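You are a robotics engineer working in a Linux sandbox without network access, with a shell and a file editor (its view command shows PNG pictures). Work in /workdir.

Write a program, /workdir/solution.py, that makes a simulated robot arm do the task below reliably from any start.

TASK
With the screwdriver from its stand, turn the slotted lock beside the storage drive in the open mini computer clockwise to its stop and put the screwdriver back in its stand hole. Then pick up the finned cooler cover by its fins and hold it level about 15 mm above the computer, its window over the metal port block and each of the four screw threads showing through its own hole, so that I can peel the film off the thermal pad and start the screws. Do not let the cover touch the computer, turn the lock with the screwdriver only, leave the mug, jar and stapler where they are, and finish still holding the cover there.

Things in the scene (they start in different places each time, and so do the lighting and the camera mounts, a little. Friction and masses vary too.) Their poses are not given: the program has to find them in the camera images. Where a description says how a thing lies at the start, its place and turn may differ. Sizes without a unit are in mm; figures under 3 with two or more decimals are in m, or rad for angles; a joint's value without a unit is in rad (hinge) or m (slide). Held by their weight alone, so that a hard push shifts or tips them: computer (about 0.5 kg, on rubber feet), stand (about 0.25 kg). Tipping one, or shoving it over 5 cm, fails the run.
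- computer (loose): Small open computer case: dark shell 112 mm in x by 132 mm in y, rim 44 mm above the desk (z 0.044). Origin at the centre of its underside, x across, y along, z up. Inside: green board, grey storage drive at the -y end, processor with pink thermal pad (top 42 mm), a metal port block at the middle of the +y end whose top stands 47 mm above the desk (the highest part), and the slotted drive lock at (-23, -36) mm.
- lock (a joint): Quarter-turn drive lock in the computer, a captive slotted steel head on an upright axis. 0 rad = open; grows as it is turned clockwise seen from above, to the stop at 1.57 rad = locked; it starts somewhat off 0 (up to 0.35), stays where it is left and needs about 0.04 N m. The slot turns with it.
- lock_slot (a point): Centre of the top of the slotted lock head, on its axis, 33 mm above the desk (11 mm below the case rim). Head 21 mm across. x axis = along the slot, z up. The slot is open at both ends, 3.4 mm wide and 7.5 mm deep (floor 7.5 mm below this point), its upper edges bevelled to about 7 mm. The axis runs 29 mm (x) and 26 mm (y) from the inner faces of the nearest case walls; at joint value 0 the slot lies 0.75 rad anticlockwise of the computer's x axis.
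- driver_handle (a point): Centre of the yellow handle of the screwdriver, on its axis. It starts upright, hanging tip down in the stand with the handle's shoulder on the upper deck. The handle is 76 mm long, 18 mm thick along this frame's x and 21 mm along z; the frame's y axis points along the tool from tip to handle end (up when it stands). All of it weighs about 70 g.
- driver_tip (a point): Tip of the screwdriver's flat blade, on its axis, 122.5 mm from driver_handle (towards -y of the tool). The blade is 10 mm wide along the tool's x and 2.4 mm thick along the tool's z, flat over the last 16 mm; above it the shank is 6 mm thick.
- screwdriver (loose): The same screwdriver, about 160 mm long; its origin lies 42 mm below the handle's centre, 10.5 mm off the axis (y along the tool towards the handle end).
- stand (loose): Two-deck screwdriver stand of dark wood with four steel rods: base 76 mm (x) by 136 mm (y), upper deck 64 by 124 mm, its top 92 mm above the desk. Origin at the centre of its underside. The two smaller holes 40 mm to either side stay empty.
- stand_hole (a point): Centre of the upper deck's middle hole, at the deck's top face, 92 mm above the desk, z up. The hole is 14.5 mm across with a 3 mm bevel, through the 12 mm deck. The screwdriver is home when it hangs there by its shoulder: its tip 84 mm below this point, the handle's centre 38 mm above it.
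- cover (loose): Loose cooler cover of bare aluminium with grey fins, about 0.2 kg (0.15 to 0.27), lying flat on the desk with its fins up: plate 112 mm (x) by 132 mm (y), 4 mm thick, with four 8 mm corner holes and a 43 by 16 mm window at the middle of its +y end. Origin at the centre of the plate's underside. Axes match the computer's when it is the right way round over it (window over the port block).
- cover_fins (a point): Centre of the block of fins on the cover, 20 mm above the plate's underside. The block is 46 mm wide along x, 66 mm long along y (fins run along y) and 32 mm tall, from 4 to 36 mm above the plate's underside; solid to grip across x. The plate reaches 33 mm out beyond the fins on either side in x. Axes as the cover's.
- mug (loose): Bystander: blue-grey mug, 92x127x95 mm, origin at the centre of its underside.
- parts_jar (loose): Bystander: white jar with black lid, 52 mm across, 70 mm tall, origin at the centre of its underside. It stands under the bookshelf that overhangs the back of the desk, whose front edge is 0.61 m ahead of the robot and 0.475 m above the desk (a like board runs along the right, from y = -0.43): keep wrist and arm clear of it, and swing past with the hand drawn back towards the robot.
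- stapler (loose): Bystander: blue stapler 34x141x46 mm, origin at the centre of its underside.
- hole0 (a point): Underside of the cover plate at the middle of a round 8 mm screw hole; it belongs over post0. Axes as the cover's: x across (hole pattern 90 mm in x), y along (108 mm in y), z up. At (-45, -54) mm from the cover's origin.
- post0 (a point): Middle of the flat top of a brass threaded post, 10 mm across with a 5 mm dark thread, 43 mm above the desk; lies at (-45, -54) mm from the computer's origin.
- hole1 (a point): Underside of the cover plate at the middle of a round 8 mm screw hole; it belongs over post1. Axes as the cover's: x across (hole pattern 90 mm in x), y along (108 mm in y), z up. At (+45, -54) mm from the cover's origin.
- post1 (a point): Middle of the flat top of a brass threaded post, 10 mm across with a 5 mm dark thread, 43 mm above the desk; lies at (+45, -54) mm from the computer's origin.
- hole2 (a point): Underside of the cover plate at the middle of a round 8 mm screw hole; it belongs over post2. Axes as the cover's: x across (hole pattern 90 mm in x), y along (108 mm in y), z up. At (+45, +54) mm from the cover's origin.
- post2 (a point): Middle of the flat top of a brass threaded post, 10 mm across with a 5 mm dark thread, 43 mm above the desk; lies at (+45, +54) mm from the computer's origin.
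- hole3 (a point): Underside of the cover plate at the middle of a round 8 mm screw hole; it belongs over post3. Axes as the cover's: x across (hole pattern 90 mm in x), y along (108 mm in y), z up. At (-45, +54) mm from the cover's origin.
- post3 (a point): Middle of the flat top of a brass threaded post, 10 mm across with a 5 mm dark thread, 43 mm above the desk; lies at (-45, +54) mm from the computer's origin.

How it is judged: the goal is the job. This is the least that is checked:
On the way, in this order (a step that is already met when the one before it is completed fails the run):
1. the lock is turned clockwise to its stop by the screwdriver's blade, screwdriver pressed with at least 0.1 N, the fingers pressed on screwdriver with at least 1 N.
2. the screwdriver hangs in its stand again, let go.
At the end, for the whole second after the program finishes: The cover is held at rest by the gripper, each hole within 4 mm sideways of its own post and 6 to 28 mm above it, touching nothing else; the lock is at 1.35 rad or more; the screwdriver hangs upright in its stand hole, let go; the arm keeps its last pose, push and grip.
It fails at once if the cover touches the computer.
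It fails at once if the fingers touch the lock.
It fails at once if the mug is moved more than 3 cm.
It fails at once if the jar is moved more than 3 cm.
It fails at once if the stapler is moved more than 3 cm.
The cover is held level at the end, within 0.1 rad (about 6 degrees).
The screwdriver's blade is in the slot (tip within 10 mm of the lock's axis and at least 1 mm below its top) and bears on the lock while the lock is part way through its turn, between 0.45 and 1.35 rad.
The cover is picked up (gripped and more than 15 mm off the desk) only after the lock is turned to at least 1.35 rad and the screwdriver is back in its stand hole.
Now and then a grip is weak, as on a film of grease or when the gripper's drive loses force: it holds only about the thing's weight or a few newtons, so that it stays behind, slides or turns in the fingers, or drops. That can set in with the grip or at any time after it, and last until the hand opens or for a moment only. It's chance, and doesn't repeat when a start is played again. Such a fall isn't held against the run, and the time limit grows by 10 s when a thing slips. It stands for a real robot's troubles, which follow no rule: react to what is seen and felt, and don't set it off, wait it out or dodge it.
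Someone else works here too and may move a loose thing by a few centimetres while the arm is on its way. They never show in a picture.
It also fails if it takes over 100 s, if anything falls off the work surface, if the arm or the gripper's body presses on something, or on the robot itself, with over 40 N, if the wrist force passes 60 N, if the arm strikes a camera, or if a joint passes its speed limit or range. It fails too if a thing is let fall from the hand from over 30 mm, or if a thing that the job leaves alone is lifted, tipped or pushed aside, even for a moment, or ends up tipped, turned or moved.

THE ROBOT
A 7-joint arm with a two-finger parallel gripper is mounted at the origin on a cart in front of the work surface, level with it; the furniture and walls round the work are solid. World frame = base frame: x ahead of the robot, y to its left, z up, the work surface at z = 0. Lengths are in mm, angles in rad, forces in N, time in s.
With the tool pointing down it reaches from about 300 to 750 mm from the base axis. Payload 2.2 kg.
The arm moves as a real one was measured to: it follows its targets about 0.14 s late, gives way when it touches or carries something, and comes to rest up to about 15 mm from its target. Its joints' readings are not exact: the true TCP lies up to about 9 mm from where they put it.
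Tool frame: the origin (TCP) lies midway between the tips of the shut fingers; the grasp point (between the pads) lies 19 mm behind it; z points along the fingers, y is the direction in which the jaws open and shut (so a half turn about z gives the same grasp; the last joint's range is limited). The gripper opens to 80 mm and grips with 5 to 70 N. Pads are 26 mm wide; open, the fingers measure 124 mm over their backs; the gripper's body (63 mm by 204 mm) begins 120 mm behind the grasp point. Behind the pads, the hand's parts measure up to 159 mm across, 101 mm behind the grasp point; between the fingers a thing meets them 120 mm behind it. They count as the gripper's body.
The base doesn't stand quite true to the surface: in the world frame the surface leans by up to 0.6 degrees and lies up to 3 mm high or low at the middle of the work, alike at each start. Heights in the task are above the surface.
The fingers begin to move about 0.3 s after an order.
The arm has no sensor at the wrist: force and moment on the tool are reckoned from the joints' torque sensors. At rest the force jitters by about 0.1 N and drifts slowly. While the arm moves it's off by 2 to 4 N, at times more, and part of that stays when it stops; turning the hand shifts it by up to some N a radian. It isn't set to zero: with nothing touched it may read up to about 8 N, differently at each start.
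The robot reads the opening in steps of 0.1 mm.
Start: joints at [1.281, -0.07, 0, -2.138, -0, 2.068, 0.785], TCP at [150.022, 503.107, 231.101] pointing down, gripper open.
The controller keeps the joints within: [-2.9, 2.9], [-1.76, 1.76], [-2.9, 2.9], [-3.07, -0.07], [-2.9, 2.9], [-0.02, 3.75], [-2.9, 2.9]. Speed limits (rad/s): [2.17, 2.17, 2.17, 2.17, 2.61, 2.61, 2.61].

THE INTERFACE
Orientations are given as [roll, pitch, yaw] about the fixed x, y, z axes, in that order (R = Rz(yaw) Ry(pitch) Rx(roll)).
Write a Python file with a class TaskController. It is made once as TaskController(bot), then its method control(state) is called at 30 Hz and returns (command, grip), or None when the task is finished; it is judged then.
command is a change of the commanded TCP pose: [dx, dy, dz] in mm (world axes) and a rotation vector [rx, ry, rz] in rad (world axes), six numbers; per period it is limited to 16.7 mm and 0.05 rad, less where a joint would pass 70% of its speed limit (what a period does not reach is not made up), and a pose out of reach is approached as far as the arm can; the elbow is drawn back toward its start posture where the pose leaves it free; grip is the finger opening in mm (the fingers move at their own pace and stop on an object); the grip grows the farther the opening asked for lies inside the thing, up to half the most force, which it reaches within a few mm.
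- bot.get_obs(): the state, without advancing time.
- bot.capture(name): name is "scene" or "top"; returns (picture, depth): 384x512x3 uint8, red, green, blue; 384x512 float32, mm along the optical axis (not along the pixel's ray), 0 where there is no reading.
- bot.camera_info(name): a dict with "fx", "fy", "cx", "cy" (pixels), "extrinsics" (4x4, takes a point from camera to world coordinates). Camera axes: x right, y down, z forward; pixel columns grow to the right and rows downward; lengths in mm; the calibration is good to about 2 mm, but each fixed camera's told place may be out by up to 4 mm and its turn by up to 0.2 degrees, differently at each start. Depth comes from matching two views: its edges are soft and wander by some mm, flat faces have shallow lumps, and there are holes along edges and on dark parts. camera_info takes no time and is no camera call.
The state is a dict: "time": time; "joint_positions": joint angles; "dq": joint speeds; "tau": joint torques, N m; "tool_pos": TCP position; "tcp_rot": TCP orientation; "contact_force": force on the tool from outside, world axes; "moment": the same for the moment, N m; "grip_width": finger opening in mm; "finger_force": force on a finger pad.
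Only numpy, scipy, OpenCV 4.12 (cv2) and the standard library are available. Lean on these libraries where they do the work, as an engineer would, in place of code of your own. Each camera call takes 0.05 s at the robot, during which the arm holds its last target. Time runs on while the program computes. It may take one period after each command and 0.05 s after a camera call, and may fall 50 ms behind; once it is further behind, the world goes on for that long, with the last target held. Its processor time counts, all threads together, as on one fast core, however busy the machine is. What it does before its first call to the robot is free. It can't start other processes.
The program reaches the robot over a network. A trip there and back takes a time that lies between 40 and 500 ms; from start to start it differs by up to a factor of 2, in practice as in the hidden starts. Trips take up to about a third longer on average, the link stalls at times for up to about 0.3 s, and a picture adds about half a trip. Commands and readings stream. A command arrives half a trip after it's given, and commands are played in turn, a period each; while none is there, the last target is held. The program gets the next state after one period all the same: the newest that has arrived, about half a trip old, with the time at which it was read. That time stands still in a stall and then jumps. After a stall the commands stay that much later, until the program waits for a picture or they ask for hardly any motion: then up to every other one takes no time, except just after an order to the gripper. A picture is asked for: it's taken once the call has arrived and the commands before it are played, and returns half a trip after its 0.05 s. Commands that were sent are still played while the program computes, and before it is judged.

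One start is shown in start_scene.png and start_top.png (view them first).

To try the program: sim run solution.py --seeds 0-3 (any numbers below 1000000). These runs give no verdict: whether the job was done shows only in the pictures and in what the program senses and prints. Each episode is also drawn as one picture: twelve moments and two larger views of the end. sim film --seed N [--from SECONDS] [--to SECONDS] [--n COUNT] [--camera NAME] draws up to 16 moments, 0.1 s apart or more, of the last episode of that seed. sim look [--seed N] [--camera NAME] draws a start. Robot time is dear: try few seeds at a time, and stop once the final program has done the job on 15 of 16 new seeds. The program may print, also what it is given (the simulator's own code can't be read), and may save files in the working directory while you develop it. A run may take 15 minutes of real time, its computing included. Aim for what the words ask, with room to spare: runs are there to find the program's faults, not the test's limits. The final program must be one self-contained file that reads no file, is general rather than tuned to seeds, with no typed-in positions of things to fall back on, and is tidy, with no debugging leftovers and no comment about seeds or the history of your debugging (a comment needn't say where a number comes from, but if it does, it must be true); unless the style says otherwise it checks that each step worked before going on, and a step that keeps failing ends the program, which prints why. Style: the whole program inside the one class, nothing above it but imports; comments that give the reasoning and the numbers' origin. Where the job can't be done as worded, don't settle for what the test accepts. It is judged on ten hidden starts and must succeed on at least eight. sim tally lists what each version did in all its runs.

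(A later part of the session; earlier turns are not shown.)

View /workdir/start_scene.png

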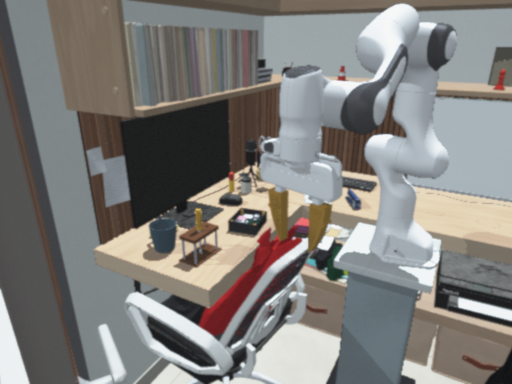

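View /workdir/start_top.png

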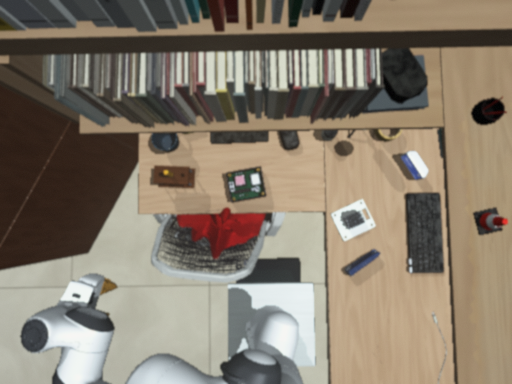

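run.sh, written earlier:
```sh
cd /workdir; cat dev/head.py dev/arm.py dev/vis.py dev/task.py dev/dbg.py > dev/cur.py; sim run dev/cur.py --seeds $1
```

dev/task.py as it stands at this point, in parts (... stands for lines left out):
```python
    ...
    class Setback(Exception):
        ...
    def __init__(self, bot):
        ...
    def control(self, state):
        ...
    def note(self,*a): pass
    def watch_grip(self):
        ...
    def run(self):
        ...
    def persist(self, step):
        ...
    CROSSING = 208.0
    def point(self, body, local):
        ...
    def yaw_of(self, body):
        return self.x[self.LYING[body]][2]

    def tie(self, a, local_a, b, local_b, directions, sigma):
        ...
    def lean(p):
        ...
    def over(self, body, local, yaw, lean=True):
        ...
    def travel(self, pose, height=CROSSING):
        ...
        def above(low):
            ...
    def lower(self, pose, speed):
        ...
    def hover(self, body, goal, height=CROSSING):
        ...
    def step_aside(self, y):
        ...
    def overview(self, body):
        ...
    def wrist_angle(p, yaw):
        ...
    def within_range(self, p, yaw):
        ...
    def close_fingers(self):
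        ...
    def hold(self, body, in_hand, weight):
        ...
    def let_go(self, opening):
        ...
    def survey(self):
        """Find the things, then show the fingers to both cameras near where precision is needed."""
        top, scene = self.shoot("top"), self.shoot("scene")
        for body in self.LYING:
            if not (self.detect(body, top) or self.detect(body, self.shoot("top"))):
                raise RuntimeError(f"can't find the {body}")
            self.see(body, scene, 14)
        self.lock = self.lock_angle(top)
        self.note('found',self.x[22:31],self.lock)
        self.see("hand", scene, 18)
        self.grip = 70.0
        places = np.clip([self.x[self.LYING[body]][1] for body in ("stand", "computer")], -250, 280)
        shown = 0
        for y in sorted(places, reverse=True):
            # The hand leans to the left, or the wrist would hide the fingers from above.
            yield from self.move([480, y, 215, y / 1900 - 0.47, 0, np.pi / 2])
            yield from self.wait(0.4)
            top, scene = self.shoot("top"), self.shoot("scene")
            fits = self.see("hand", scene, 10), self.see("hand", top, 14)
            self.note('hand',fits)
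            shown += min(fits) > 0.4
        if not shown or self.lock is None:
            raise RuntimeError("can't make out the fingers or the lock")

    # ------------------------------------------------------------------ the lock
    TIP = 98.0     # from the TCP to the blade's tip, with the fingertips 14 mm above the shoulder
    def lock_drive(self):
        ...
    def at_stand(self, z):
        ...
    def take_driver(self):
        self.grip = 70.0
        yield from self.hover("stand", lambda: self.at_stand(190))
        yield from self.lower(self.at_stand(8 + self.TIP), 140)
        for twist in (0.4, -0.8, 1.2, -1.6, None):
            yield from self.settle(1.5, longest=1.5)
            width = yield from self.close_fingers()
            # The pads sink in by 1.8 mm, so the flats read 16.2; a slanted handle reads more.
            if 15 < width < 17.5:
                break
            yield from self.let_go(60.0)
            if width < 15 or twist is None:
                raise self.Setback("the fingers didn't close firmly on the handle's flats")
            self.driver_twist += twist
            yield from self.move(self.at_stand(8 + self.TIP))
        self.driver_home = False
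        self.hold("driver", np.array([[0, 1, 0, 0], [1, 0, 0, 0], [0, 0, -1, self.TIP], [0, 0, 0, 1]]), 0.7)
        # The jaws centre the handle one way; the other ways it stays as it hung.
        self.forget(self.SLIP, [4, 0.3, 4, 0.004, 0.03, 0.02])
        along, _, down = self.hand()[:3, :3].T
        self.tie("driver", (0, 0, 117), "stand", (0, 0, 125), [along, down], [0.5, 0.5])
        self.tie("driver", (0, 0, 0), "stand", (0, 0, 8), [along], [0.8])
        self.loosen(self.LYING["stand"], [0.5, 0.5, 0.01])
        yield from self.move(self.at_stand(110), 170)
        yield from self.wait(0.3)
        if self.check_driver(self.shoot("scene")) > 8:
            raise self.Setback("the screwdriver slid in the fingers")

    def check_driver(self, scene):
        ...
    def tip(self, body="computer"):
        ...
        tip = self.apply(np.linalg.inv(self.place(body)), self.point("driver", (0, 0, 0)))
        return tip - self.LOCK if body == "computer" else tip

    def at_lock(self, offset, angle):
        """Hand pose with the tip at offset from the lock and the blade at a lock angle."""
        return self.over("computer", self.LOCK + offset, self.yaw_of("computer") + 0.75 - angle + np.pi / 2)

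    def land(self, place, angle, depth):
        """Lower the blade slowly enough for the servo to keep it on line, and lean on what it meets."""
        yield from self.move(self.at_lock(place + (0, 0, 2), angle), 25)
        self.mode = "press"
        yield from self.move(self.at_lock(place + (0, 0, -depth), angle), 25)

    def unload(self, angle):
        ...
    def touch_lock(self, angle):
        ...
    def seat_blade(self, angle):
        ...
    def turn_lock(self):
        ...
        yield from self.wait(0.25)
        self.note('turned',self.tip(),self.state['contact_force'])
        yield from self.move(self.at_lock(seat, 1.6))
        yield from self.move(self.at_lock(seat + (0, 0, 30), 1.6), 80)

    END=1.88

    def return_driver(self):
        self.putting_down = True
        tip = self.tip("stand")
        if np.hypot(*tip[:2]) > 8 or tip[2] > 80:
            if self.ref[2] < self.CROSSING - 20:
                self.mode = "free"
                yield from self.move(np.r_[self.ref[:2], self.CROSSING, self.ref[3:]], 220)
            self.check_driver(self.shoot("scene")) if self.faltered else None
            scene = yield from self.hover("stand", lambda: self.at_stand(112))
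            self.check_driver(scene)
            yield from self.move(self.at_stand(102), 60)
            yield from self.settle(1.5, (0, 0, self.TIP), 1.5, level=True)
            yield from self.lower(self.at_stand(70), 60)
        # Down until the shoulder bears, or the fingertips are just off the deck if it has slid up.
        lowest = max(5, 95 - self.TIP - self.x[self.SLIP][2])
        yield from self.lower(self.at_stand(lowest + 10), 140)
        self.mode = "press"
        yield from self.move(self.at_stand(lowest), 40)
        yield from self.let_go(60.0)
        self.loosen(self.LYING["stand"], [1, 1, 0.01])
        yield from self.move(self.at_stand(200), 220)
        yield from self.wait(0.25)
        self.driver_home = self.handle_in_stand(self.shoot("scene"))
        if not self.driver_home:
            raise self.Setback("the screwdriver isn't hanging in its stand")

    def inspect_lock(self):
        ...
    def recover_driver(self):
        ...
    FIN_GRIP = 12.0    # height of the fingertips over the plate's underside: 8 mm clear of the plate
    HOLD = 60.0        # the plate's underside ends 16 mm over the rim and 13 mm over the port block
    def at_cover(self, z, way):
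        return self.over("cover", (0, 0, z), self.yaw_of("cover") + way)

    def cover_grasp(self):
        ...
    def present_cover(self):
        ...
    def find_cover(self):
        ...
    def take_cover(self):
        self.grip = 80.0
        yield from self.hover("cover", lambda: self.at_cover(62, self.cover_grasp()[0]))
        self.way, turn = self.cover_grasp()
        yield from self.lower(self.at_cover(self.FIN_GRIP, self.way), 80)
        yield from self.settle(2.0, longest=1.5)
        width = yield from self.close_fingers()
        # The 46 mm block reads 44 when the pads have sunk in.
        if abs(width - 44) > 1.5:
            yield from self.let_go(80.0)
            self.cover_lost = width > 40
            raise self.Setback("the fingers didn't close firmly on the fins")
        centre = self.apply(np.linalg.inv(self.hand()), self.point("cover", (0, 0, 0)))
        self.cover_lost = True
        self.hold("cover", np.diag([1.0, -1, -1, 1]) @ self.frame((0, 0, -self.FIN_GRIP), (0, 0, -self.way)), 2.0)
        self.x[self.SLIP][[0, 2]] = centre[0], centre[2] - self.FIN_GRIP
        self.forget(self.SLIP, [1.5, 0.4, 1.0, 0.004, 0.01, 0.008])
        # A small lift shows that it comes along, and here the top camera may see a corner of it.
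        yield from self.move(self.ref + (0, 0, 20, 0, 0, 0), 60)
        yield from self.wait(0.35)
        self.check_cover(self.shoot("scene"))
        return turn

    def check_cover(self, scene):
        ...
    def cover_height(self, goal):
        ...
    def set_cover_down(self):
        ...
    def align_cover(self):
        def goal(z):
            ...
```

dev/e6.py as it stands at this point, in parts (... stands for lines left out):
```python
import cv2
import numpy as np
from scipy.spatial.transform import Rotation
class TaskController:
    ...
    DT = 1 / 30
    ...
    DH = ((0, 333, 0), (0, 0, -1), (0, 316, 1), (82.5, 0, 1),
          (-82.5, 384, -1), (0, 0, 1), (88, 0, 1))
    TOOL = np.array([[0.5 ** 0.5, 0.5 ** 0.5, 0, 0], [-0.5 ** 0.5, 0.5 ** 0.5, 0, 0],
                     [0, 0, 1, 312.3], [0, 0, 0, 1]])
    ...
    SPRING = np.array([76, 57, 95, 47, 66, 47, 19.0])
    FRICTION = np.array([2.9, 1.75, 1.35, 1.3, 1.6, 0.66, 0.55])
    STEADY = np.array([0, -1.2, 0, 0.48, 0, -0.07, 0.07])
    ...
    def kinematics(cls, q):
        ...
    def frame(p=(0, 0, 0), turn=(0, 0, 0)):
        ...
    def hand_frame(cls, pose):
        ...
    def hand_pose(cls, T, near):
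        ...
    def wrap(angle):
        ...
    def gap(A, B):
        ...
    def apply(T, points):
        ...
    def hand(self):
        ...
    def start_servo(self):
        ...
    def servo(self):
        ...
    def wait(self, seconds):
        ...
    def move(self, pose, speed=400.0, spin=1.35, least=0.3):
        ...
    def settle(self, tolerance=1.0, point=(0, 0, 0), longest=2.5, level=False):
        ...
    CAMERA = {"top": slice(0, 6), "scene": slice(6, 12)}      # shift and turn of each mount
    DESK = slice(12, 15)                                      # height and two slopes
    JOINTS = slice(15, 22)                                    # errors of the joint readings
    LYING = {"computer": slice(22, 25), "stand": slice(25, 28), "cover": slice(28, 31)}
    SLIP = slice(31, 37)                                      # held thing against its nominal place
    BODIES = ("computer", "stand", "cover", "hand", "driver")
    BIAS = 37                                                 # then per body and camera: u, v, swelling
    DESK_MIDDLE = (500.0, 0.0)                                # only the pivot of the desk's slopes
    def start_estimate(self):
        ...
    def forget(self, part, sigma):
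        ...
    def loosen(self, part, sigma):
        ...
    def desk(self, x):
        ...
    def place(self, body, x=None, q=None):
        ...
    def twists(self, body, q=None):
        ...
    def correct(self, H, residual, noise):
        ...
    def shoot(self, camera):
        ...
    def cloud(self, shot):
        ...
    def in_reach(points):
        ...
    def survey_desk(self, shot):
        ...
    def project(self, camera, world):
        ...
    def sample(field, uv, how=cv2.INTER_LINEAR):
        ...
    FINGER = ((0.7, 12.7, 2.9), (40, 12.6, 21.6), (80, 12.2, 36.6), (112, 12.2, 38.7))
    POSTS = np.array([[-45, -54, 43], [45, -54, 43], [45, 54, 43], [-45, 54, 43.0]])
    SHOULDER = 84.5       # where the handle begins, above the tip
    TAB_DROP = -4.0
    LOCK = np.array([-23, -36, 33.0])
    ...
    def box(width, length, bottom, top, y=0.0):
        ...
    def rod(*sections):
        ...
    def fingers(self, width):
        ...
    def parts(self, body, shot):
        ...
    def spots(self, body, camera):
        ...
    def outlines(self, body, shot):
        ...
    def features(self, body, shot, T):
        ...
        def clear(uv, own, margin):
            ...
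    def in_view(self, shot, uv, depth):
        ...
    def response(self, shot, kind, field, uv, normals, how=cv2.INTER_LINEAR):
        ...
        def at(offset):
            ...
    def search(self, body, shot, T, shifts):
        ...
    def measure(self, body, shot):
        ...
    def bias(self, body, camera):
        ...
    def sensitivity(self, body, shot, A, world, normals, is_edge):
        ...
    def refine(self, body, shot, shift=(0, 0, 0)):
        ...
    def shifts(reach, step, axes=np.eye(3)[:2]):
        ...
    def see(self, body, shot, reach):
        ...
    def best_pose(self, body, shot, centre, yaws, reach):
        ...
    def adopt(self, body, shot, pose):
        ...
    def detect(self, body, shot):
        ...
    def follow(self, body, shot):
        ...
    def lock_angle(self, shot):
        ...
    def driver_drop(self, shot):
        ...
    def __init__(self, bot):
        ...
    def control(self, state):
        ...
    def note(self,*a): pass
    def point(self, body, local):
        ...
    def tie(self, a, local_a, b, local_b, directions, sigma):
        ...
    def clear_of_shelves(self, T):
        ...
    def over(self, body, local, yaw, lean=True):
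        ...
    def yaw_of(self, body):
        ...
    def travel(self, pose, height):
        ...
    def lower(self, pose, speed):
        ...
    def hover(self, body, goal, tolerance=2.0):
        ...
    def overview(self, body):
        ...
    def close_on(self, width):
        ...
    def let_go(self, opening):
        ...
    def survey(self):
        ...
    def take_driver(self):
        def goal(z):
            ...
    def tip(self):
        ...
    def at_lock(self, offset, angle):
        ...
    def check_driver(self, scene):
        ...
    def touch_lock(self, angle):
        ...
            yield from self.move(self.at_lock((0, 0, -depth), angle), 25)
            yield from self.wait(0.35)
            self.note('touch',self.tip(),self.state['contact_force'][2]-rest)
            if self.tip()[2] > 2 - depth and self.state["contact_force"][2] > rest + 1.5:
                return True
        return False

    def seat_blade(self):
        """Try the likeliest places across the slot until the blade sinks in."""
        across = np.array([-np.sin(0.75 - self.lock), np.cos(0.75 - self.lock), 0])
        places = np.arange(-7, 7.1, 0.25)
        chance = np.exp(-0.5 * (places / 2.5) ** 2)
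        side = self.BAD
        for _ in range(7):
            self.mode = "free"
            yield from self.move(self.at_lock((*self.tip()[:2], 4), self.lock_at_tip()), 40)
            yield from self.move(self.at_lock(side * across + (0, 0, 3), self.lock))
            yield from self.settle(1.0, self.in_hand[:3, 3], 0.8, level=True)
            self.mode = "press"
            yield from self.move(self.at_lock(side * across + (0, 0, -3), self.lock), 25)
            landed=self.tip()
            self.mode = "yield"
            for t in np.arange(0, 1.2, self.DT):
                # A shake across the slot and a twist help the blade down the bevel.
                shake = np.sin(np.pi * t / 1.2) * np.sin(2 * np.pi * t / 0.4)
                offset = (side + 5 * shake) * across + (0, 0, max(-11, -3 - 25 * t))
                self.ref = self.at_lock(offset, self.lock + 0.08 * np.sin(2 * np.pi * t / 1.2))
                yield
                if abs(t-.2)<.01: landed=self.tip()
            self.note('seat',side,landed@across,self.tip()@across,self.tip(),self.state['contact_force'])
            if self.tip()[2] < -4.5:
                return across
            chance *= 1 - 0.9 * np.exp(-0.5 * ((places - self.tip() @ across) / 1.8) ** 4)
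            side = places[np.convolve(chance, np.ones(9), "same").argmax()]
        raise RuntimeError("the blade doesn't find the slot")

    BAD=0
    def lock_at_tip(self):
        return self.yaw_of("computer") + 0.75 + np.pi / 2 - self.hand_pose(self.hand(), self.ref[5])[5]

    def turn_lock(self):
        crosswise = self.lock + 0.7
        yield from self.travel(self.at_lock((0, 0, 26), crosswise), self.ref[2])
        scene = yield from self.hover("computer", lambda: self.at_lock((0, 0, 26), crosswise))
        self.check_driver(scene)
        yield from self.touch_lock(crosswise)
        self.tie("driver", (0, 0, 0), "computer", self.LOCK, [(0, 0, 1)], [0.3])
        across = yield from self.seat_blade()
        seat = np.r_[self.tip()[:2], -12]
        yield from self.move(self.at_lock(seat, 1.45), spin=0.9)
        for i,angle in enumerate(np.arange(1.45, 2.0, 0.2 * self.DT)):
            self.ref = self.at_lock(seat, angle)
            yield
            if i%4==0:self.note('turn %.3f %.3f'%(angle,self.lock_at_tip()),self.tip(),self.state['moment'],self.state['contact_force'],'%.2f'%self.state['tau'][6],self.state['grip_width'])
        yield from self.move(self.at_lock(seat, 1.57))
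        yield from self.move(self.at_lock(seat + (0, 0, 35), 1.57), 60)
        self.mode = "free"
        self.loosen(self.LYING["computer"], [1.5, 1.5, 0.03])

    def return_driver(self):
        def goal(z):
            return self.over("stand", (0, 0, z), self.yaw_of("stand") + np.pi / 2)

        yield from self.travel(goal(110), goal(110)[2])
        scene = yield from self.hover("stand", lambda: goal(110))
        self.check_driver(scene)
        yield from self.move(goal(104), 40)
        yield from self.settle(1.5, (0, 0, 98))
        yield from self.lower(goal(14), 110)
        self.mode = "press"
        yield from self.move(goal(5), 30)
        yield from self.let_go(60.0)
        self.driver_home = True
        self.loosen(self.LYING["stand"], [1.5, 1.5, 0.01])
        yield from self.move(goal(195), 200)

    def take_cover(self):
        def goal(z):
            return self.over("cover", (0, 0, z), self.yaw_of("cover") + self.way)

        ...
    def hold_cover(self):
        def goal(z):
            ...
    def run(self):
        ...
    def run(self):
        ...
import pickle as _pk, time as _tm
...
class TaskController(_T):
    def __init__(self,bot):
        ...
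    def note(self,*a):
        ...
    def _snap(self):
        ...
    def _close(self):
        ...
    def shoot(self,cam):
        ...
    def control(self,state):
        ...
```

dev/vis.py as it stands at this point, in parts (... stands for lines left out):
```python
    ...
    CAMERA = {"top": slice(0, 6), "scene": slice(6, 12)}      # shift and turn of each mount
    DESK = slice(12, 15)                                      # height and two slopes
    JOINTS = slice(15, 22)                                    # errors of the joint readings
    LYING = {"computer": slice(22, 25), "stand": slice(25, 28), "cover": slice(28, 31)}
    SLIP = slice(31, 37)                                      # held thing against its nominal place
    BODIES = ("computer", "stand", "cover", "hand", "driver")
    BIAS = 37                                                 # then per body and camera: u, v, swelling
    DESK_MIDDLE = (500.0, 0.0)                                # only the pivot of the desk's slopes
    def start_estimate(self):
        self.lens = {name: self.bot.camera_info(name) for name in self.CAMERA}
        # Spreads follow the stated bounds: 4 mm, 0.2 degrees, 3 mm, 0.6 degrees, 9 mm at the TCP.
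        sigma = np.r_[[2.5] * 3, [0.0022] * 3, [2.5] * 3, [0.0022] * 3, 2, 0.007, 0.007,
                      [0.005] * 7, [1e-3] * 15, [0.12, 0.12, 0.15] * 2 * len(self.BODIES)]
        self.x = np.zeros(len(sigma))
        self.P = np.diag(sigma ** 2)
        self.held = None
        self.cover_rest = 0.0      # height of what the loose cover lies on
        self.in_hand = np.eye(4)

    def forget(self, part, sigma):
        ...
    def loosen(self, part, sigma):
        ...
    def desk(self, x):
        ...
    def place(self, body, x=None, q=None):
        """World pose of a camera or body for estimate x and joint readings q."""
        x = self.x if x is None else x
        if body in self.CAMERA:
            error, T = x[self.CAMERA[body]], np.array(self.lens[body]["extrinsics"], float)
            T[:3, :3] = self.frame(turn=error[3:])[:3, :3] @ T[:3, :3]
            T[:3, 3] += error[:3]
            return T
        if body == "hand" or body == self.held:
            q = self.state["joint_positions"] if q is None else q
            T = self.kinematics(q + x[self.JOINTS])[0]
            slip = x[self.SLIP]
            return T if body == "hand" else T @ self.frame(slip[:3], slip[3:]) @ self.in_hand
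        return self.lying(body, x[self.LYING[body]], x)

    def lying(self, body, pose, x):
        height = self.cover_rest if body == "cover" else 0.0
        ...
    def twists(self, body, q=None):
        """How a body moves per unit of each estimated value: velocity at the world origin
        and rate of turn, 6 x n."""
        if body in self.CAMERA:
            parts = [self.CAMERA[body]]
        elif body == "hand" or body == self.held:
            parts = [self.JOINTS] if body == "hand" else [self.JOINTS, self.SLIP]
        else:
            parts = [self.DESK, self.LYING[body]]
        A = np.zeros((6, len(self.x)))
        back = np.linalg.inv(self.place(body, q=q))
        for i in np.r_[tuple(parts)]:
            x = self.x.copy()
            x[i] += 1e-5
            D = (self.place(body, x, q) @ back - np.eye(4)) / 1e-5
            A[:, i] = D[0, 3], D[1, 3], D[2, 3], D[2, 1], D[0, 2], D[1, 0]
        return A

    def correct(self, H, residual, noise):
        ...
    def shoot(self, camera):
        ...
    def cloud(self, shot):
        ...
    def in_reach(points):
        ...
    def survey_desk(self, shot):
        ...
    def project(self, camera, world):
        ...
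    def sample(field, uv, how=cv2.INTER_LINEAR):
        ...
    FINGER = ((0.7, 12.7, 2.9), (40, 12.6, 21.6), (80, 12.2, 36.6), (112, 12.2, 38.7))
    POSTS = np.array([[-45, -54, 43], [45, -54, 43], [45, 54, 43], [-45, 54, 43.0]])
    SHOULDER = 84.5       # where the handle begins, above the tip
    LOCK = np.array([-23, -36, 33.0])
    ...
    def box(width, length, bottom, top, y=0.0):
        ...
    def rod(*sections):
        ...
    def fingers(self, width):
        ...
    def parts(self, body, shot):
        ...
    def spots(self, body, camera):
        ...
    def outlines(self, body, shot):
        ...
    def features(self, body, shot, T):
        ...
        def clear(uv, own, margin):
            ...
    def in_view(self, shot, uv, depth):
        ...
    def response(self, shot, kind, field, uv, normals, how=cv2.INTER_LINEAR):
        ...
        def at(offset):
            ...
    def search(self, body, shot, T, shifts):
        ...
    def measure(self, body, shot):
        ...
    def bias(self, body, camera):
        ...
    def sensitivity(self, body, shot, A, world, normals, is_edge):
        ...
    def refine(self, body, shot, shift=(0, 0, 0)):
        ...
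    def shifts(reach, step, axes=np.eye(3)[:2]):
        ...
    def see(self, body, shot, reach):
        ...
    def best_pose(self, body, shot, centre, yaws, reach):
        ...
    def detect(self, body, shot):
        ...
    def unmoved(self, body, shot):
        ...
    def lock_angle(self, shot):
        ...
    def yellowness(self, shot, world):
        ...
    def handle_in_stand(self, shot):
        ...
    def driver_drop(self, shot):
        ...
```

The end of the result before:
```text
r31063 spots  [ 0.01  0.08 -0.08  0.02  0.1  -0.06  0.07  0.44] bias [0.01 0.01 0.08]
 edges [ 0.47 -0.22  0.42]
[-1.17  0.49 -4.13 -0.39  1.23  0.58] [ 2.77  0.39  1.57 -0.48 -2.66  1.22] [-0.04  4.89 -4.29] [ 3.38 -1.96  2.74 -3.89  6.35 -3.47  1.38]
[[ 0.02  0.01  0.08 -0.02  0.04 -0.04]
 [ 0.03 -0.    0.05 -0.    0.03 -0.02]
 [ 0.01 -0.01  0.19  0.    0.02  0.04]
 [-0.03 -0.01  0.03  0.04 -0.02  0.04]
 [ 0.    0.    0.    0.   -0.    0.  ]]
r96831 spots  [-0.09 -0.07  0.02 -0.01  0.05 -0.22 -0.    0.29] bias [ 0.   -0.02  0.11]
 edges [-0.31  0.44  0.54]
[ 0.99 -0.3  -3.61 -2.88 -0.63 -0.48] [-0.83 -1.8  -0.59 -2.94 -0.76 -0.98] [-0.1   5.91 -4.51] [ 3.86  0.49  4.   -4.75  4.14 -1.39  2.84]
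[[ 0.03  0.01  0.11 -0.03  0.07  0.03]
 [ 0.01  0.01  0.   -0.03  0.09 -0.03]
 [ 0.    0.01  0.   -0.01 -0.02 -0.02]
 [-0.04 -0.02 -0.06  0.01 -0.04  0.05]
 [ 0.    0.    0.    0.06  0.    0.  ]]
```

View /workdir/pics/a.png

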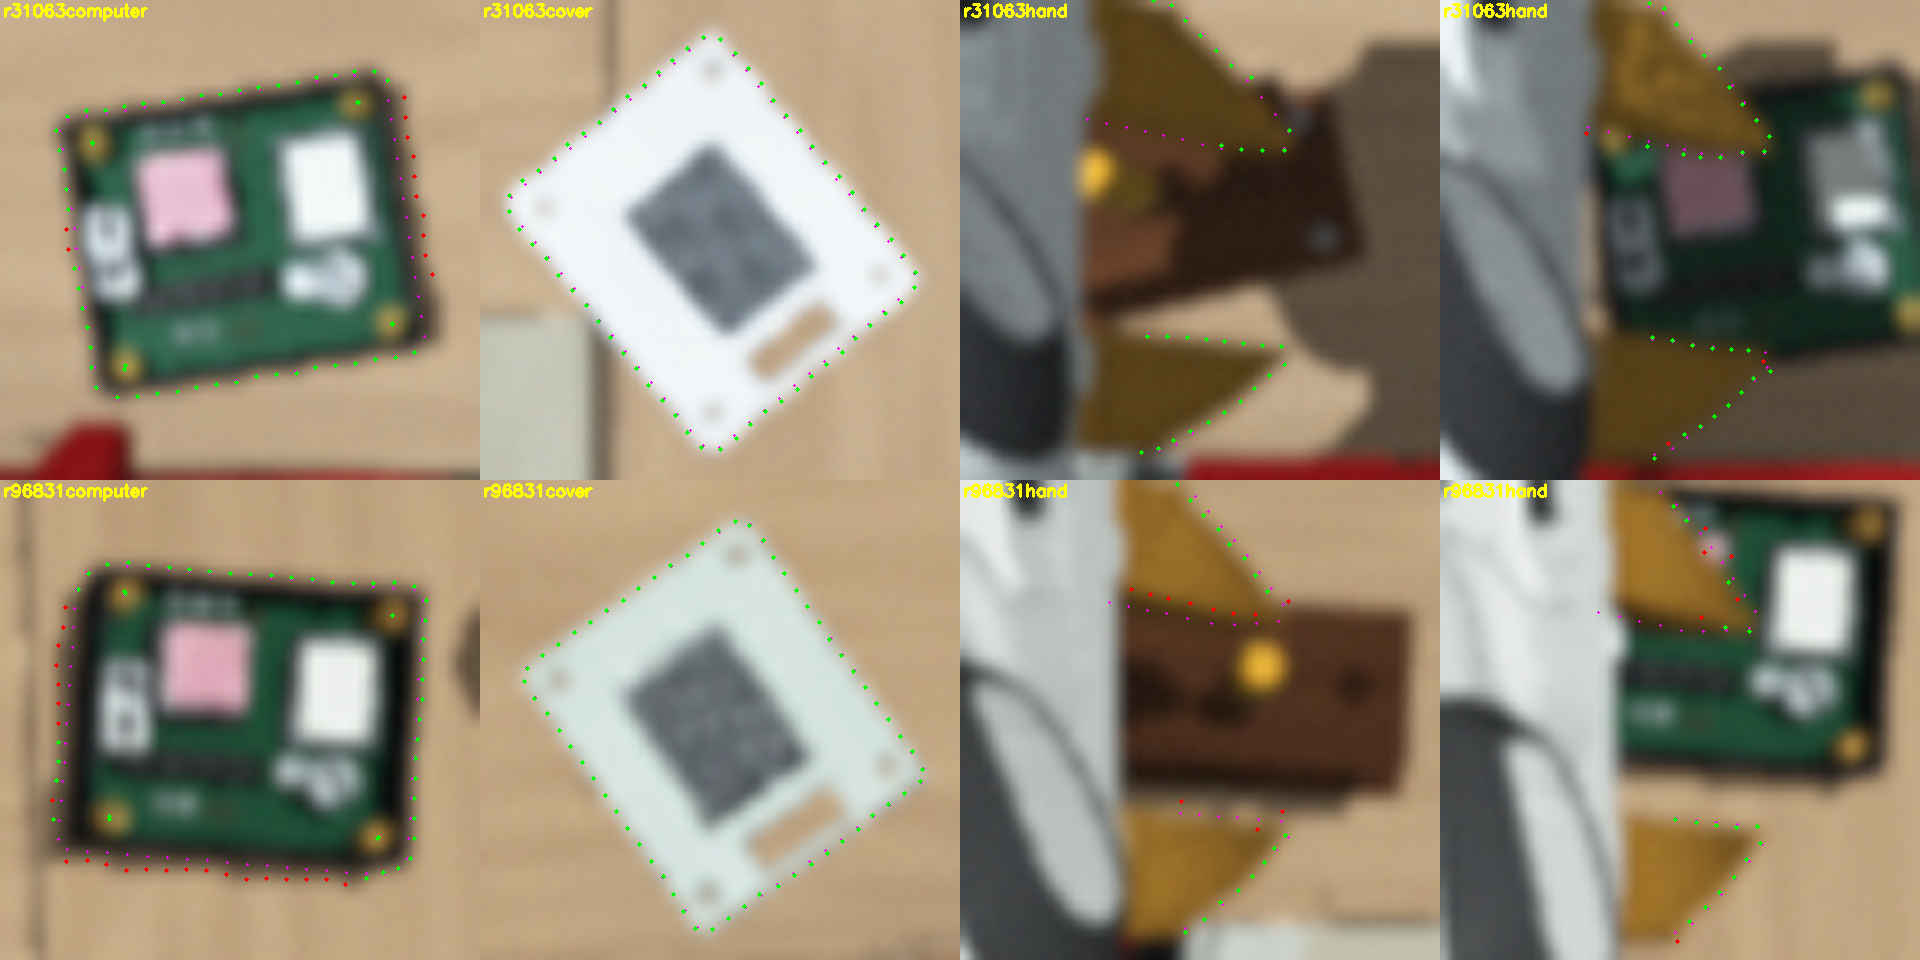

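```bash
cd /workdir; cp -r dev/task.py dev/task_v1.txt; python3 - <<'E'
import re
def sub(s,a,b,new):
    i=s.index(a);j=s.index(b,i) if b else len(s);return s[:i]+new+s[j:]
def rep(s,a,b):
    assert s.count(a)==1,(a,s.count(a));return s.replace(a,b)
s=open('dev/task.py').read()
s=sub(s,'        self.grip = 70.0\n        places = np.clip','        if not shown or','''        self.grip = 70.0
        # The side camera is poor at y, so the top one must give it: with the jaws along y the
        # fingers look symmetric, and blur can't bias them. They lean forward from under the
        # wrist, and are shown against the bare desk between the things.
        eye = self.place("top")[:3, 3]
        ys = np.sort([self.x[part][1] for part in self.LYING.values()])
        shown = 0
        for y in eye[1] + 0.85 * ((ys[1:] + ys[:-1])[::-1] / 2 - eye[1]):
            yield from self.move([510, y, 215, (y - eye[1]) / 1200, -0.6, 0])
            yield from self.wait(0.4)
            top, scene = self.shoot("top"), self.shoot("scene")
            fits = self.see("hand", scene, 10), self.see("hand", top, 14)
            self.note('hand',fits)
            shown += fits[1] > 0.4
''')
s=sub(s,'    def land(self','    def return_driver','''    def seat_blade(self):
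        """Lean the blade on the lock and, unless it sinks in at once, slide it across the slot until it does."""
        across = np.array([-np.sin(0.75 - self.lock), np.cos(0.75 - self.lock), 0])

        def place(side, z):
            return self.at_lock(side * across + (0, 0, z), self.lock)

        def side():
            return self.tip() @ across

        start, top = 0.0, None
        for _ in range(3):
            self.mode = "free"
            yield from self.move(place(start, 7), 60)
            yield from self.settle(0.8, (0, 0, self.TIP), 1.2, level=True)
            yield from self.move(place(start, 2), 25)
            self.mode = "press"
            yield from self.move(place(start, -11), 35)
            yield from self.wait(0.3)
            self.note('landed',side(),self.tip())
            # The floor lies 7.5 mm below the top, and heights are known to about 2.5 mm.
            if self.tip()[2] < -5:
                break
            top = self.tip()[2]
            if top > 5:
                raise self.Setback("the blade met something above the lock")
            for reach in np.array([3, -3, 7, -7]) * (1 if side() < start else -1):
                # The arm gives 3 to 4 mm a newton, so the target has to lead the dragging tip.
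                way = np.sign(reach)
                lead = side() + 4 * way
                while self.tip()[2] > top - 2 and (start + reach - side()) * way > 1 and abs(lead - side()) < 14:
                    lead += way * 12 * self.DT
                    self.ref = place(lead, top - 4)
                    yield
                self.note('   swept',reach,lead,side(),self.tip())
            self.ref = place(side(), top - 4)
            yield from self.move(place(side(), top - 13), 40)
            yield from self.wait(0.3)
            self.note('sunk',side(),self.tip())
            if top - 9.5 < self.tip()[2] < max(top - 4, -3.5):
                break
            # Deeper than the floor means it ran off the head's rim, 11.7 mm from the slot.
            start = side() - 11 * np.sign(side() - start) if self.tip()[2] < top - 4 else 0.0
            self.mode = "free"
            yield from self.move(self.at_lock((*self.tip()[:2], 7), self.lock), 60)
        else:
            raise self.Setback("the blade doesn't find the slot")
        # The slot is the best measure of the hand against the computer that there is.
        self.tie("driver", (0, 0, 0), "computer", self.LOCK + (0, 0, -7.5),
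                 [self.place("computer")[:3, :3] @ across, (0, 0, 1)], [0.7, 0.7])
        return side() * across

    def turn_lock(self):
        scene = yield from self.hover("computer", lambda: self.at_lock((0, 0, 28), self.lock))
        if self.check_driver(scene) > 15:
            raise self.Setback("the screwdriver slid in the fingers")
        seat = (yield from self.seat_blade()) + (0, 0, -12)
        self.note('seat',seat,self.tip())
        self.lock = None
        # Play and give between blade and slot make the lock lag the hand by up to 0.3 rad, and
        # the stop is too soft to feel; so the hand turns that much further, and a picture tells.
        yield from self.move(self.at_lock(seat, 1.88), spin=1.0)
        yield from self.wait(0.25)
        self.note('turned',self.tip(),self.state['contact_force'])
        yield from self.move(self.at_lock(seat, 1.6))
        yield from self.move(self.at_lock(seat + (0, 0, 30), 1.6), 80)

''')
s=rep(s,'''        return self.over("cover", (0, 0, z), self.yaw_of("cover") + way)''','''        return self.over("cover's place", (0, 0, z), self.yaw_of("cover") + way)''')
s=rep(s,'''        return self.x[self.LYING[body]][2]''','''        return self.x[self.spot(body)][2]''')
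s=sub(s,'        centre = self.apply(np.linalg.inv(self.hand()), self.point("cover"','        # A small lift','''        self.cover_lost = True
        self.hold("cover", np.diag([1.0, -1, -1, 1]) @ self.frame((0, 0, -self.FIN_GRIP), (0, 0, -self.way)), 2.0)
        # The jaws centre and square it across the fins; the other ways it stays as it lay.
        self.forget(self.SLIP, [5, 0.3, 5, 0.004, 0.03, 0.004])
        along, _, down = self.hand()[:3, :3].T
        self.tie("cover", (0, 0, 0), "cover's place", (0, 0, 0), [along], [0.3])
        for y in (-66, 66):
            self.tie("cover", (0, y, 0), "cover's place", (0, y, 0), [down], [0.5])
''')
open('dev/task.py','w').write(s)
v=open('dev/vis.py').read()
v=rep(v,'''        return self.lying(body, x[self.LYING[body]], x)

    def lying(self, body, pose, x):
        height = self.cover_rest if body == "cover" else 0.0''','''        return self.lying(body, x[self.spot(body)], x)

    def spot(self, body):
        """Where a lying body's x, y and yaw are kept. "cover's place" stays on the desk when the cover is held."""
        return self.LYING[body.removesuffix("'s place")]

    def lying(self, body, pose, x):
        height = self.cover_rest if body.startswith("cover") else 0.0''')
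v=rep(v,'parts = [self.DESK, self.LYING[body]]','parts = [self.DESK, self.spot(body)]')
v=rep(v,'''        self.x = np.zeros(len(sigma))
''','''        # Where a tapering finger ends is much less certain than where its middle lies.
        sigma[self.bias("hand", "top")] = 0.15, 0.6, 0.25
        sigma[self.bias("hand", "scene")] = 0.12, 0.3, 0.15
        self.x = np.zeros(len(sigma))
''')
open('dev/vis.py','w').write(v)
a=open('dev/arm.py').read()
a=rep(a,'spin=1.35','spin=1.42')
open('dev/arm.py','w').write(a)
E
python3 --version; bash dev/run.sh 0-3 | grep -v " tab "
```

```text
Python 3.13.15
seed 0: ran (74.59 s, 0.46 s of it while the program computed)
  peaks (forces smoothed over 0.04 s; joint_speed as a share of its limit): {'wrist_N': 5.22, 'joint_speed': 0.55}
  printed:
      0.4 found [ 504.58   99.91    0.16  511.58  349.36    0.26  442.75 -251.93    2.26] 0.056
      3.4 hand [0.71 0.79]
      5.4 hand [0.76 0.85]
      8.8 unmoved stand 0.811 0.811 0.904 [-0.24  0.5   0.  ]
     12.4 closed 16.16
     14.0 driver False -0.5 1.0 [-0.95  0.    0.01  0.01  0.01  0.  ]
     16.7 unmoved computer 0.893 0.893 0.982 [-0.48  0.75 -0.  ]
     16.7 driver False -0.5 1.0 [-1.46  0.03  0.25 -0.06 -0.24 -0.01]
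     19.2 landed -1.062 [ 0.79 -0.72 -7.81]
     19.2 seat [  0.17  -0.2  -12.  ] [ 0.26 -0.12 -7.65]
     22.7 turned [ 1.43 -0.32 -7.61] [ 6.13 -1.15 -1.5 ]
     26.8 unmoved stand 0.776 0.776 0.882 [-0.4  -0.01 -0.  ]
     26.8 driver False -0.5 0.818 [-1.48  0.03  0.16 -0.08  0.01 -0.01]
     33.3 lock here 1.523 [-0.16 -0.11  0.  ]
     38.3 unmoved cover 0.844 0.844 1.0 [-1.38  1.85 -0.01]
     40.7 closed 43.935
     42.0 cover 1.0 [-0.23 -0.01  0.95 -0.06  0.99  0.01]
     42.2    top 1.0 [-0.07 -0.04  0.38 -0.11  0.06 -0.  ]
     46.5 unmoved computer 0.838 0.838 1.0 [0.06 1.12 0.  ]
     46.5 cover 0.935 [-0.57 -0.06  0.24 -0.04 -1.07  0.03]
     46.8    top 0.909 [-0.47 -0.05  0.31 -0.11 -0.21  0.1 ]
     49.7 unmoved computer 0.849 0.849 1.0 [-0.5   0.78  0.01]
     49.7 cover 0.875 [-0.14 -0.01  0.26 -0.01 -0.67  0.  ]
     49.9    top 1.0 [-0.52 -0.04  0.33 -0.11 -0.32  0.16]
     49.9 final [ 1.3   1.25 17.16  1.3   1.03 17.26  1.56  1.03 17.4   1.56  1.25 17.29]
     51.3 unmoved computer 0.845 0.845 1.0 [-0.32  0.79  0.01]
     51.3 cover 0.875 [-0.15 -0.01 -0.1  -0.02 -0.46 -0.03]
     51.5    top 1.0 [-0.5  -0.04  0.34 -0.13 -0.37  0.15]
     51.5 final [ 0.19  0.85 16.98  0.19  0.86 16.95  0.17  0.86 17.13  0.17  0.85 17.16]
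     52.2 unmoved computer 0.833 0.833 1.0 [-0.38  0.66  0.01]
     52.2 cover 0.333 [ 0.09 -0.   -1.08 -0.03 -4.08  0.  ]
    At 52.2 s: the cover slid in the fingers
     59.2 unmoved cover 0.844 0.844 1.0 [-3.19  0.88 -0.01]
     61.9 closed 43.935
     63.1 cover 1.0 [-0.26 -0.01  0.39 -0.05  1.19 -0.01]
     63.3    top 1.0 [ 0.5  -0.03 -0.4  -0.1   0.44 -0.04]
     67.8 unmoved computer 0.828 0.828 1.0 [-0.08  0.93  0.  ]
     67.8 cover 0.935 [-0.47 -0.07  0.04 -0.05 -0.86 -0.02]
     67.9    top 1.0 [ 0.23 -0.1  -0.5  -0.1   0.24 -0.01]
     70.9 unmoved computer 0.805 0.805 1.0 [-0.47  0.43  0.01]
     70.9 cover 0.903 [-0.02 -0.    0.18 -0.01 -0.59 -0.01]
     71.1    top 1.0 [ 0.18 -0.08 -0.5  -0.1   0.14  0.04]
     71.1 final [ 1.    1.16 17.07  1.    1.1  17.1   1.07  1.1  17.2   1.07  1.16 17.16]
     72.9 unmoved computer 0.848 0.848 1.0 [-0.24  0.46  0.  ]
     72.9 cover 0.871 [-0.2  -0.02 -0.15 -0.02 -0.33 -0.02]
     73.1    top 1.0 [ 0.1  -0.08 -0.52 -0.14  0.11  0.05]
     73.1 final [ 0.1   0.55 17.02  0.1   0.51 16.98  0.15  0.51 17.01  0.15  0.55 17.05]
    Done at 73.1 s: holes within 0.6 mm of the posts.
    LOG r31063
seed 1: stopped at 100.01 s: out of time (100.01 s, 0.46 s of it while the program computed)
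  peaks (forces smoothed over 0.04 s; joint_speed as a share of its limit): {'wrist_N': 8.03, 'joint_speed': 0.56}
  printed:
      0.3 found [ 533.36 -286.99   -0.1   503.95  -27.44   -0.07  511.27  303.15    2.17] 0.28
      3.7 hand [0.87 0.95]
      5.7 hand [0.95 0.83]
      8.0 unmoved stand 0.716 0.716 0.818 [-1.34  2.69  0.01]
     11.2 closed 16.16
     12.8 driver False -0.5 0.818 [ 0.26 -0.02  0.26  0.01 -0.02  0.  ]
     15.4 unmoved computer 0.625 0.625 0.848 [ 1.41 -0.03  0.  ]
     15.4 driver False 0.5 1.0 [-0.14  0.    0.37 -0.07 -0.13 -0.  ]
     17.7 landed -0.684 [-0.26 -0.9   1.55]
     18.4    swept 3 11.716 2.093 [-1.26  1.71  2.12]
     18.9    swept -3 -8.307 -2.021 [ 0.01 -2.26  1.88]
     19.1    swept 7 3.979 -4.212 [ 0.73 -4.35 -1.15]
     19.1    swept -7 -8.212 -4.212 [ 0.73 -4.35 -1.15]
     19.8 sunk -4.099 [ 1.61 -3.78 -5.4 ]
     19.8 seat [  0.34  -0.68 -12.  ] [-0.27 -0.99 -6.52]
     22.8 turned [ 4.51 -4.57 -6.45] [-3.58 -2.5   2.07]
     26.5 unmoved stand 0.642 0.698 0.733 [-1.44  1.22  0.  ]
     26.5 driver False -0.5 0.818 [ 0.08  0.01  0.39 -0.12  0.67 -0.01]
     31.5 lock here 1.666 [-0.08  0.25 -0.  ]
     35.2 unmoved cover 0.896 0.896 1.0 [-1.21  1.89 -0.01]
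     37.3 closed 43.834
     38.5 cover 1.0 [ 0.06 -0.    0.84 -0.05  1.25  0.04]
     38.7    top 1.0 [-0.04 -0.01  0.15 -0.04  0.39  0.1 ]
     44.9 unmoved computer 0.526 0.526 0.88 [ 1.04 -2.61  0.  ]
     44.9 cover 0.143 [ 0.32  0.03  4.79 -0.03 35.67 -0.03]
    At 44.9 s: the cover slid in the fingers
     53.4 unmoved cover 0.911 0.911 1.0 [ 0.52  2.29 -0.01]
     55.7 closed 43.935
     56.8 cover 1.0 [ 0.4  -0.01  0.28 -0.02  0.88 -0.05]
     57.0    top 1.0 [-0.44  0.01  0.11 -0.04  0.3  -0.02]
     63.0 unmoved computer 0.533 0.533 0.8 [ 0.84 -2.32  0.  ]
     63.0 cover 0.179 [ 0.42  0.03 -0.88  0.   23.74 -0.02]
    At 63.0 s: the cover slid in the fingers
     71.3 unmoved cover 0.907 0.907 1.0 [0.51 1.79 0.  ]
     73.5 closed 43.935
     74.7 cover 1.0 [ 0.43 -0.    0.33 -0.    0.68  0.02]
     74.8    top 1.0 [-0.45  0.02 -0.14 -0.01  0.27  0.01]
     80.9 unmoved computer 0.521 0.521 0.8 [ 0.72 -1.92  0.  ]
     80.9 cover 0.259 [ 0.31  0.02 -4.56 -0.05 19.14 -0.01]
    At 80.9 s: the cover slid in the fingers
     89.4 unmoved cover 0.915 0.915 1.0 [ 1.1  2.  -0. ]
     91.6 closed 43.935
     92.8 cover 1.0 [ 0.37 -0.    0.55 -0.01  1.18  0.  ]
     93.0    top 1.0 [-0.91 -0.01  0.48 -0.03  0.13  0.03]
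    LOG r96831
     98.9 unmoved computer 0.51 0.51 0.84 [ 0.52 -1.59  0.  ]
     98.9 cover 0.16 [ 0.18  0.02 -0.41  0.02 20.54 -0.03]
    At 98.9 s: the cover slid in the fingers
    LOG r96831
seed 2: stopped at 100.01 s: out of time (100.01 s, 0.38 s of it while the program computed)
  peaks (forces smoothed over 0.04 s; joint_speed as a share of its limit): {'wrist_N': 7.73, 'joint_speed': 0.46}; upsets: ['computer was moved 19 mm at 16.9 s']
  printed:
      0.4 found [ 542.64 -219.69   -0.04  497.89  333.81    0.    480.66   78.27   -3.13] 0.098
      3.5 hand [0.54 0.74]
      5.5 hand [0.69 0.95]
      8.5 unmoved stand 0.793 0.793 0.862 [-1.1   1.93  0.  ]
     12.2 closed 16.16
     13.9 driver False 3.5 1.0 [ 0.26  0.19 -0.7  -0.2   0.35  0.12]
     17.9 unmoved computer 0.512 0.828 0.913 [14.47 -7.96 -0.05]
     20.5 overview computer [16.71 -8.51  0.1 ]
     23.3 unmoved computer 0.818 0.818 0.978 [-0.58  0.07 -0.01]
     23.3 driver False 3.5 0.455 [ 0.43  0.16 -0.68 -0.22  0.39  0.13]
     25.6 landed -0.999 [-0.22 -1.42  1.01]
     26.3    swept 3 11.801 2.501 [-1.87  1.72  1.17]
     26.5    swept -3 -3.899 8.126 [-4.86  6.51 -3.01]
     26.5    swept 7 12.126 8.126 [-4.86  6.51 -3.01]
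     26.5    swept -7 4.126 8.126 [-4.86  6.51 -3.01]
     27.2 sunk 8.96 [ -6.61   6.22 -11.96]
     30.6 landed -3.447 [ 2.63 -2.33  1.49]
     31.3    swept 3 8.553 0.227 [3.97 3.31 1.76]
     31.5    swept -3 -5.773 3.99 [ 2.68  7.07 -0.73]
     31.5    swept 7 7.99 3.99 [ 2.68  7.07 -0.73]
     31.5    swept -7 -0.01 3.99 [ 2.68  7.07 -0.73]
     32.2 sunk 2.253 [-3.34  0.29 -9.3 ]
     35.6 landed -11.394 [ 8.25 -8.04 -5.67]
     35.6 seat [  0.99  -1.3  -12.  ] [ 2.26 -0.34 -6.81]
     39.0 turned [ 1.61 -4.61 -6.75] [-1.63  2.11  2.24]
     44.0 unmoved stand 0.804 0.804 0.897 [-4.25  5.1  -0.01]
     44.0 driver False 2.5 1.0 [ 2.36  0.24 -0.65 -0.25  2.46  0.1 ]
     49.1 lock here 1.601 [-0.32  0.75 -0.  ]
     52.4 unmoved cover 0.88 0.88 0.806 [-0.18  1.02 -0.  ]
     54.6 closed 43.935
     55.8 cover 1.0 [ 0.9   0.1  -0.07 -0.04  0.46  0.05]
     56.1    top 1.0 [ 0.37  0.1   0.18 -0.06  0.    0.08]
     61.2 unmoved computer 0.826 0.826 0.927 [-0.84  0.3  -0.01]
     61.2 cover 0.4 [ -0.13  -0.     4.     0.02 -10.54   0.02]
    At 61.2 s: the cover slid in the fingers
     69.2 unmoved cover 0.887 0.887 0.742 [-0.81 -0.85  0.  ]
     71.7 closed 43.935
     72.8 cover 1.0 [ 0.87  0.05 -0.07 -0.01  1.15  0.09]
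     73.0    top 1.0 [-0.09  0.07 -0.19 -0.1   0.33  0.15]
     78.5 unmoved computer 0.826 0.826 0.927 [-0.35  0.15 -0.01]
     78.5 cover 0.333 [ -0.09   0.     4.33   0.02 -13.85   0.01]
    At 78.5 s: the cover slid in the fingers
     86.3 unmoved cover 0.859 0.859 0.774 [-0.27 -1.72  0.  ]
     88.8 closed 43.935
     89.9 cover 1.0 [ 0.66  0.04 -0.37  0.01  0.65  0.04]
     90.1    top 1.0 [ 0.26  0.1  -0.24 -0.03  0.28  0.08]
     95.9 unmoved computer 0.825 0.825 0.927 [-0.27  0.17 -0.01]
     95.9 cover 0.292 [ -0.08   0.     3.85   0.03 -14.63   0.02]
    At 95.9 s: the cover slid in the fingers
    LOG r47895
    LOG r47895
seed 3: stopped at 100.01 s: out of time (100.01 s, 0.75 s of it while the program computed)
  peaks (forces smoothed over 0.04 s; joint_speed as a share of its limit): {'wrist_N': 6.5, 'joint_speed': 0.54}; upsets: ['computer was moved 25 mm at 2.0 s']
  printed:
      0.5 found [ 514.11  327.14    0.05  525.66  -31.37    0.01  528.36 -287.98    0.41] 0.183
      4.1 hand [0.87 0.75]
      6.3 hand [0.76 0.77]
      9.2 unmoved stand 0.847 0.847 0.932 [ 0.63 -1.45  0.  ]
     12.6 closed 16.16
     14.3 driver False -3.5 1.0 [ 0.59  0.02  0.1  -0.02  0.04  0.  ]
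     17.4 unmoved computer 0.23 0.917 0.985 [-12.37  21.6    0.  ]
     19.6 overview computer [-12.3   20.72  -0.18]
     22.4 unmoved computer 0.915 0.915 1.0 [-0.74  1.63  0.  ]
     22.4 driver False -0.5 1.0 [ 0.5   0.04  0.28 -0.04 -0.02 -0.  ]
     24.8 landed 1.943 [-0.83  1.77 -6.05]
     24.8 seat [ -0.23   0.36 -12.  ] [-0.01  0.51 -6.8 ]
     28.1 turned [ 0.95  1.16 -6.84] [-1.34 -2.05  2.25]
     32.1 unmoved stand 0.945 0.945 0.968 [ 1.29 -0.71  0.01]
     32.1 driver False -3.5 0.818 [ 0.38  0.04  0.69 -0.07 -0.31 -0.  ]
     37.0 lock here 1.422 [ 0.08 -0.39  0.  ]
    At 37.0 s: the lock has only come to 1.42 rad
     38.4 unmoved stand 0.844 0.844 0.864 [ 0.86 -0.56  0.01]
     41.5 closed 16.16
     43.2 driver False -3.5 0.818 [ 0.17  0.01  0.07 -0.03  0.01  0.  ]
     46.2 unmoved computer 0.902 0.902 1.0 [-0.68  1.3   0.  ]
     46.2 driver False -1.5 1.0 [-0.14  0.02  0.13 -0.04 -0.11  0.  ]
     49.4 landed 1.799 [ 0.77  1.69 -6.49]
     49.4 seat [  0.45   0.56 -12.  ] [ 0.29  0.69 -6.97]
     50.5 turned [ 0.5   1.17 -6.92] [ 1.09 -2.26  3.56]
     54.5 unmoved stand 0.923 0.923 1.0 [ 3.67 -0.04 -0.07]
     54.5 driver False -3.5 0.727 [-0.28  0.02  0.34 -0.06 -0.38  0.01]
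     59.5 lock here 1.438 [-0.01 -0.26 -0.  ]
    At 59.5 s: the lock has only come to 1.44 rad
     60.3 unmoved stand 0.846 0.846 0.932 [ 1.83 -0.69 -0.08]
     62.4 overview stand [2.18 1.16 0.04]
     64.5 unmoved stand 0.847 0.847 0.956 [-0.07 -1.78  0.  ]
     67.8 closed 16.261
     69.6 driver False -3.5 0.636 [-0.03 -0.06  0.09  0.07 -0.18  0.01]
     72.8 unmoved computer 0.907 0.907 1.0 [-0.75  1.12  0.  ]
     72.8 driver False -1.5 1.0 [-0.77 -0.04  0.15  0.04 -0.49  0.01]
     75.8 landed 1.346 [ 0.27  1.52 -6.63]
     75.8 seat [  0.38   0.46 -12.  ] [-0.11  0.85 -7.01]
     76.9 turned [ 0.11  1.15 -6.97] [-0.67 -1.49  4.25]
     81.1 unmoved stand 0.942 0.942 1.0 [ 1.02 -0.46  0.01]
     81.1 driver False -3.5 0.0 [-0.82 -0.01  0.38 -0.   -0.76  0.  ]
     86.4 lock here 1.437 [-0.41 -0.31 -0.01]
    At 86.4 s: the lock has only come to 1.44 rad
     87.5 unmoved stand 0.843 0.843 0.955 [ 0.41 -0.21  0.01]
     90.8 closed 16.16
     92.6 driver False -2.5 0.0 [ 0.36  0.    0.58 -0.   -0.05 -0.  ]
     95.9 unmoved computer 0.904 0.904 1.0 [-0.29  1.15  0.01]
     95.9 driver False 0.5 1.0 [-0.14 -0.01  0.63  0.   -0.06  0.  ]
    LOG r66492
    LOG r66492
     99.2 landed 0.769 [-0.39  1.32 -6.64]
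     99.2 seat [  0.22   0.26 -12.  ] [-0.58  0.92 -7.  ]
seed 0 drawn, picture: /workdir/pics/film_41_0.png
seed 1 drawn, picture: /workdir/pics/film_41_1.png
seed 2 drawn, picture: /workdir/pics/film_41_2.png
seed 3 drawn, picture: /workdir/pics/film_41_3.png
4 run
```

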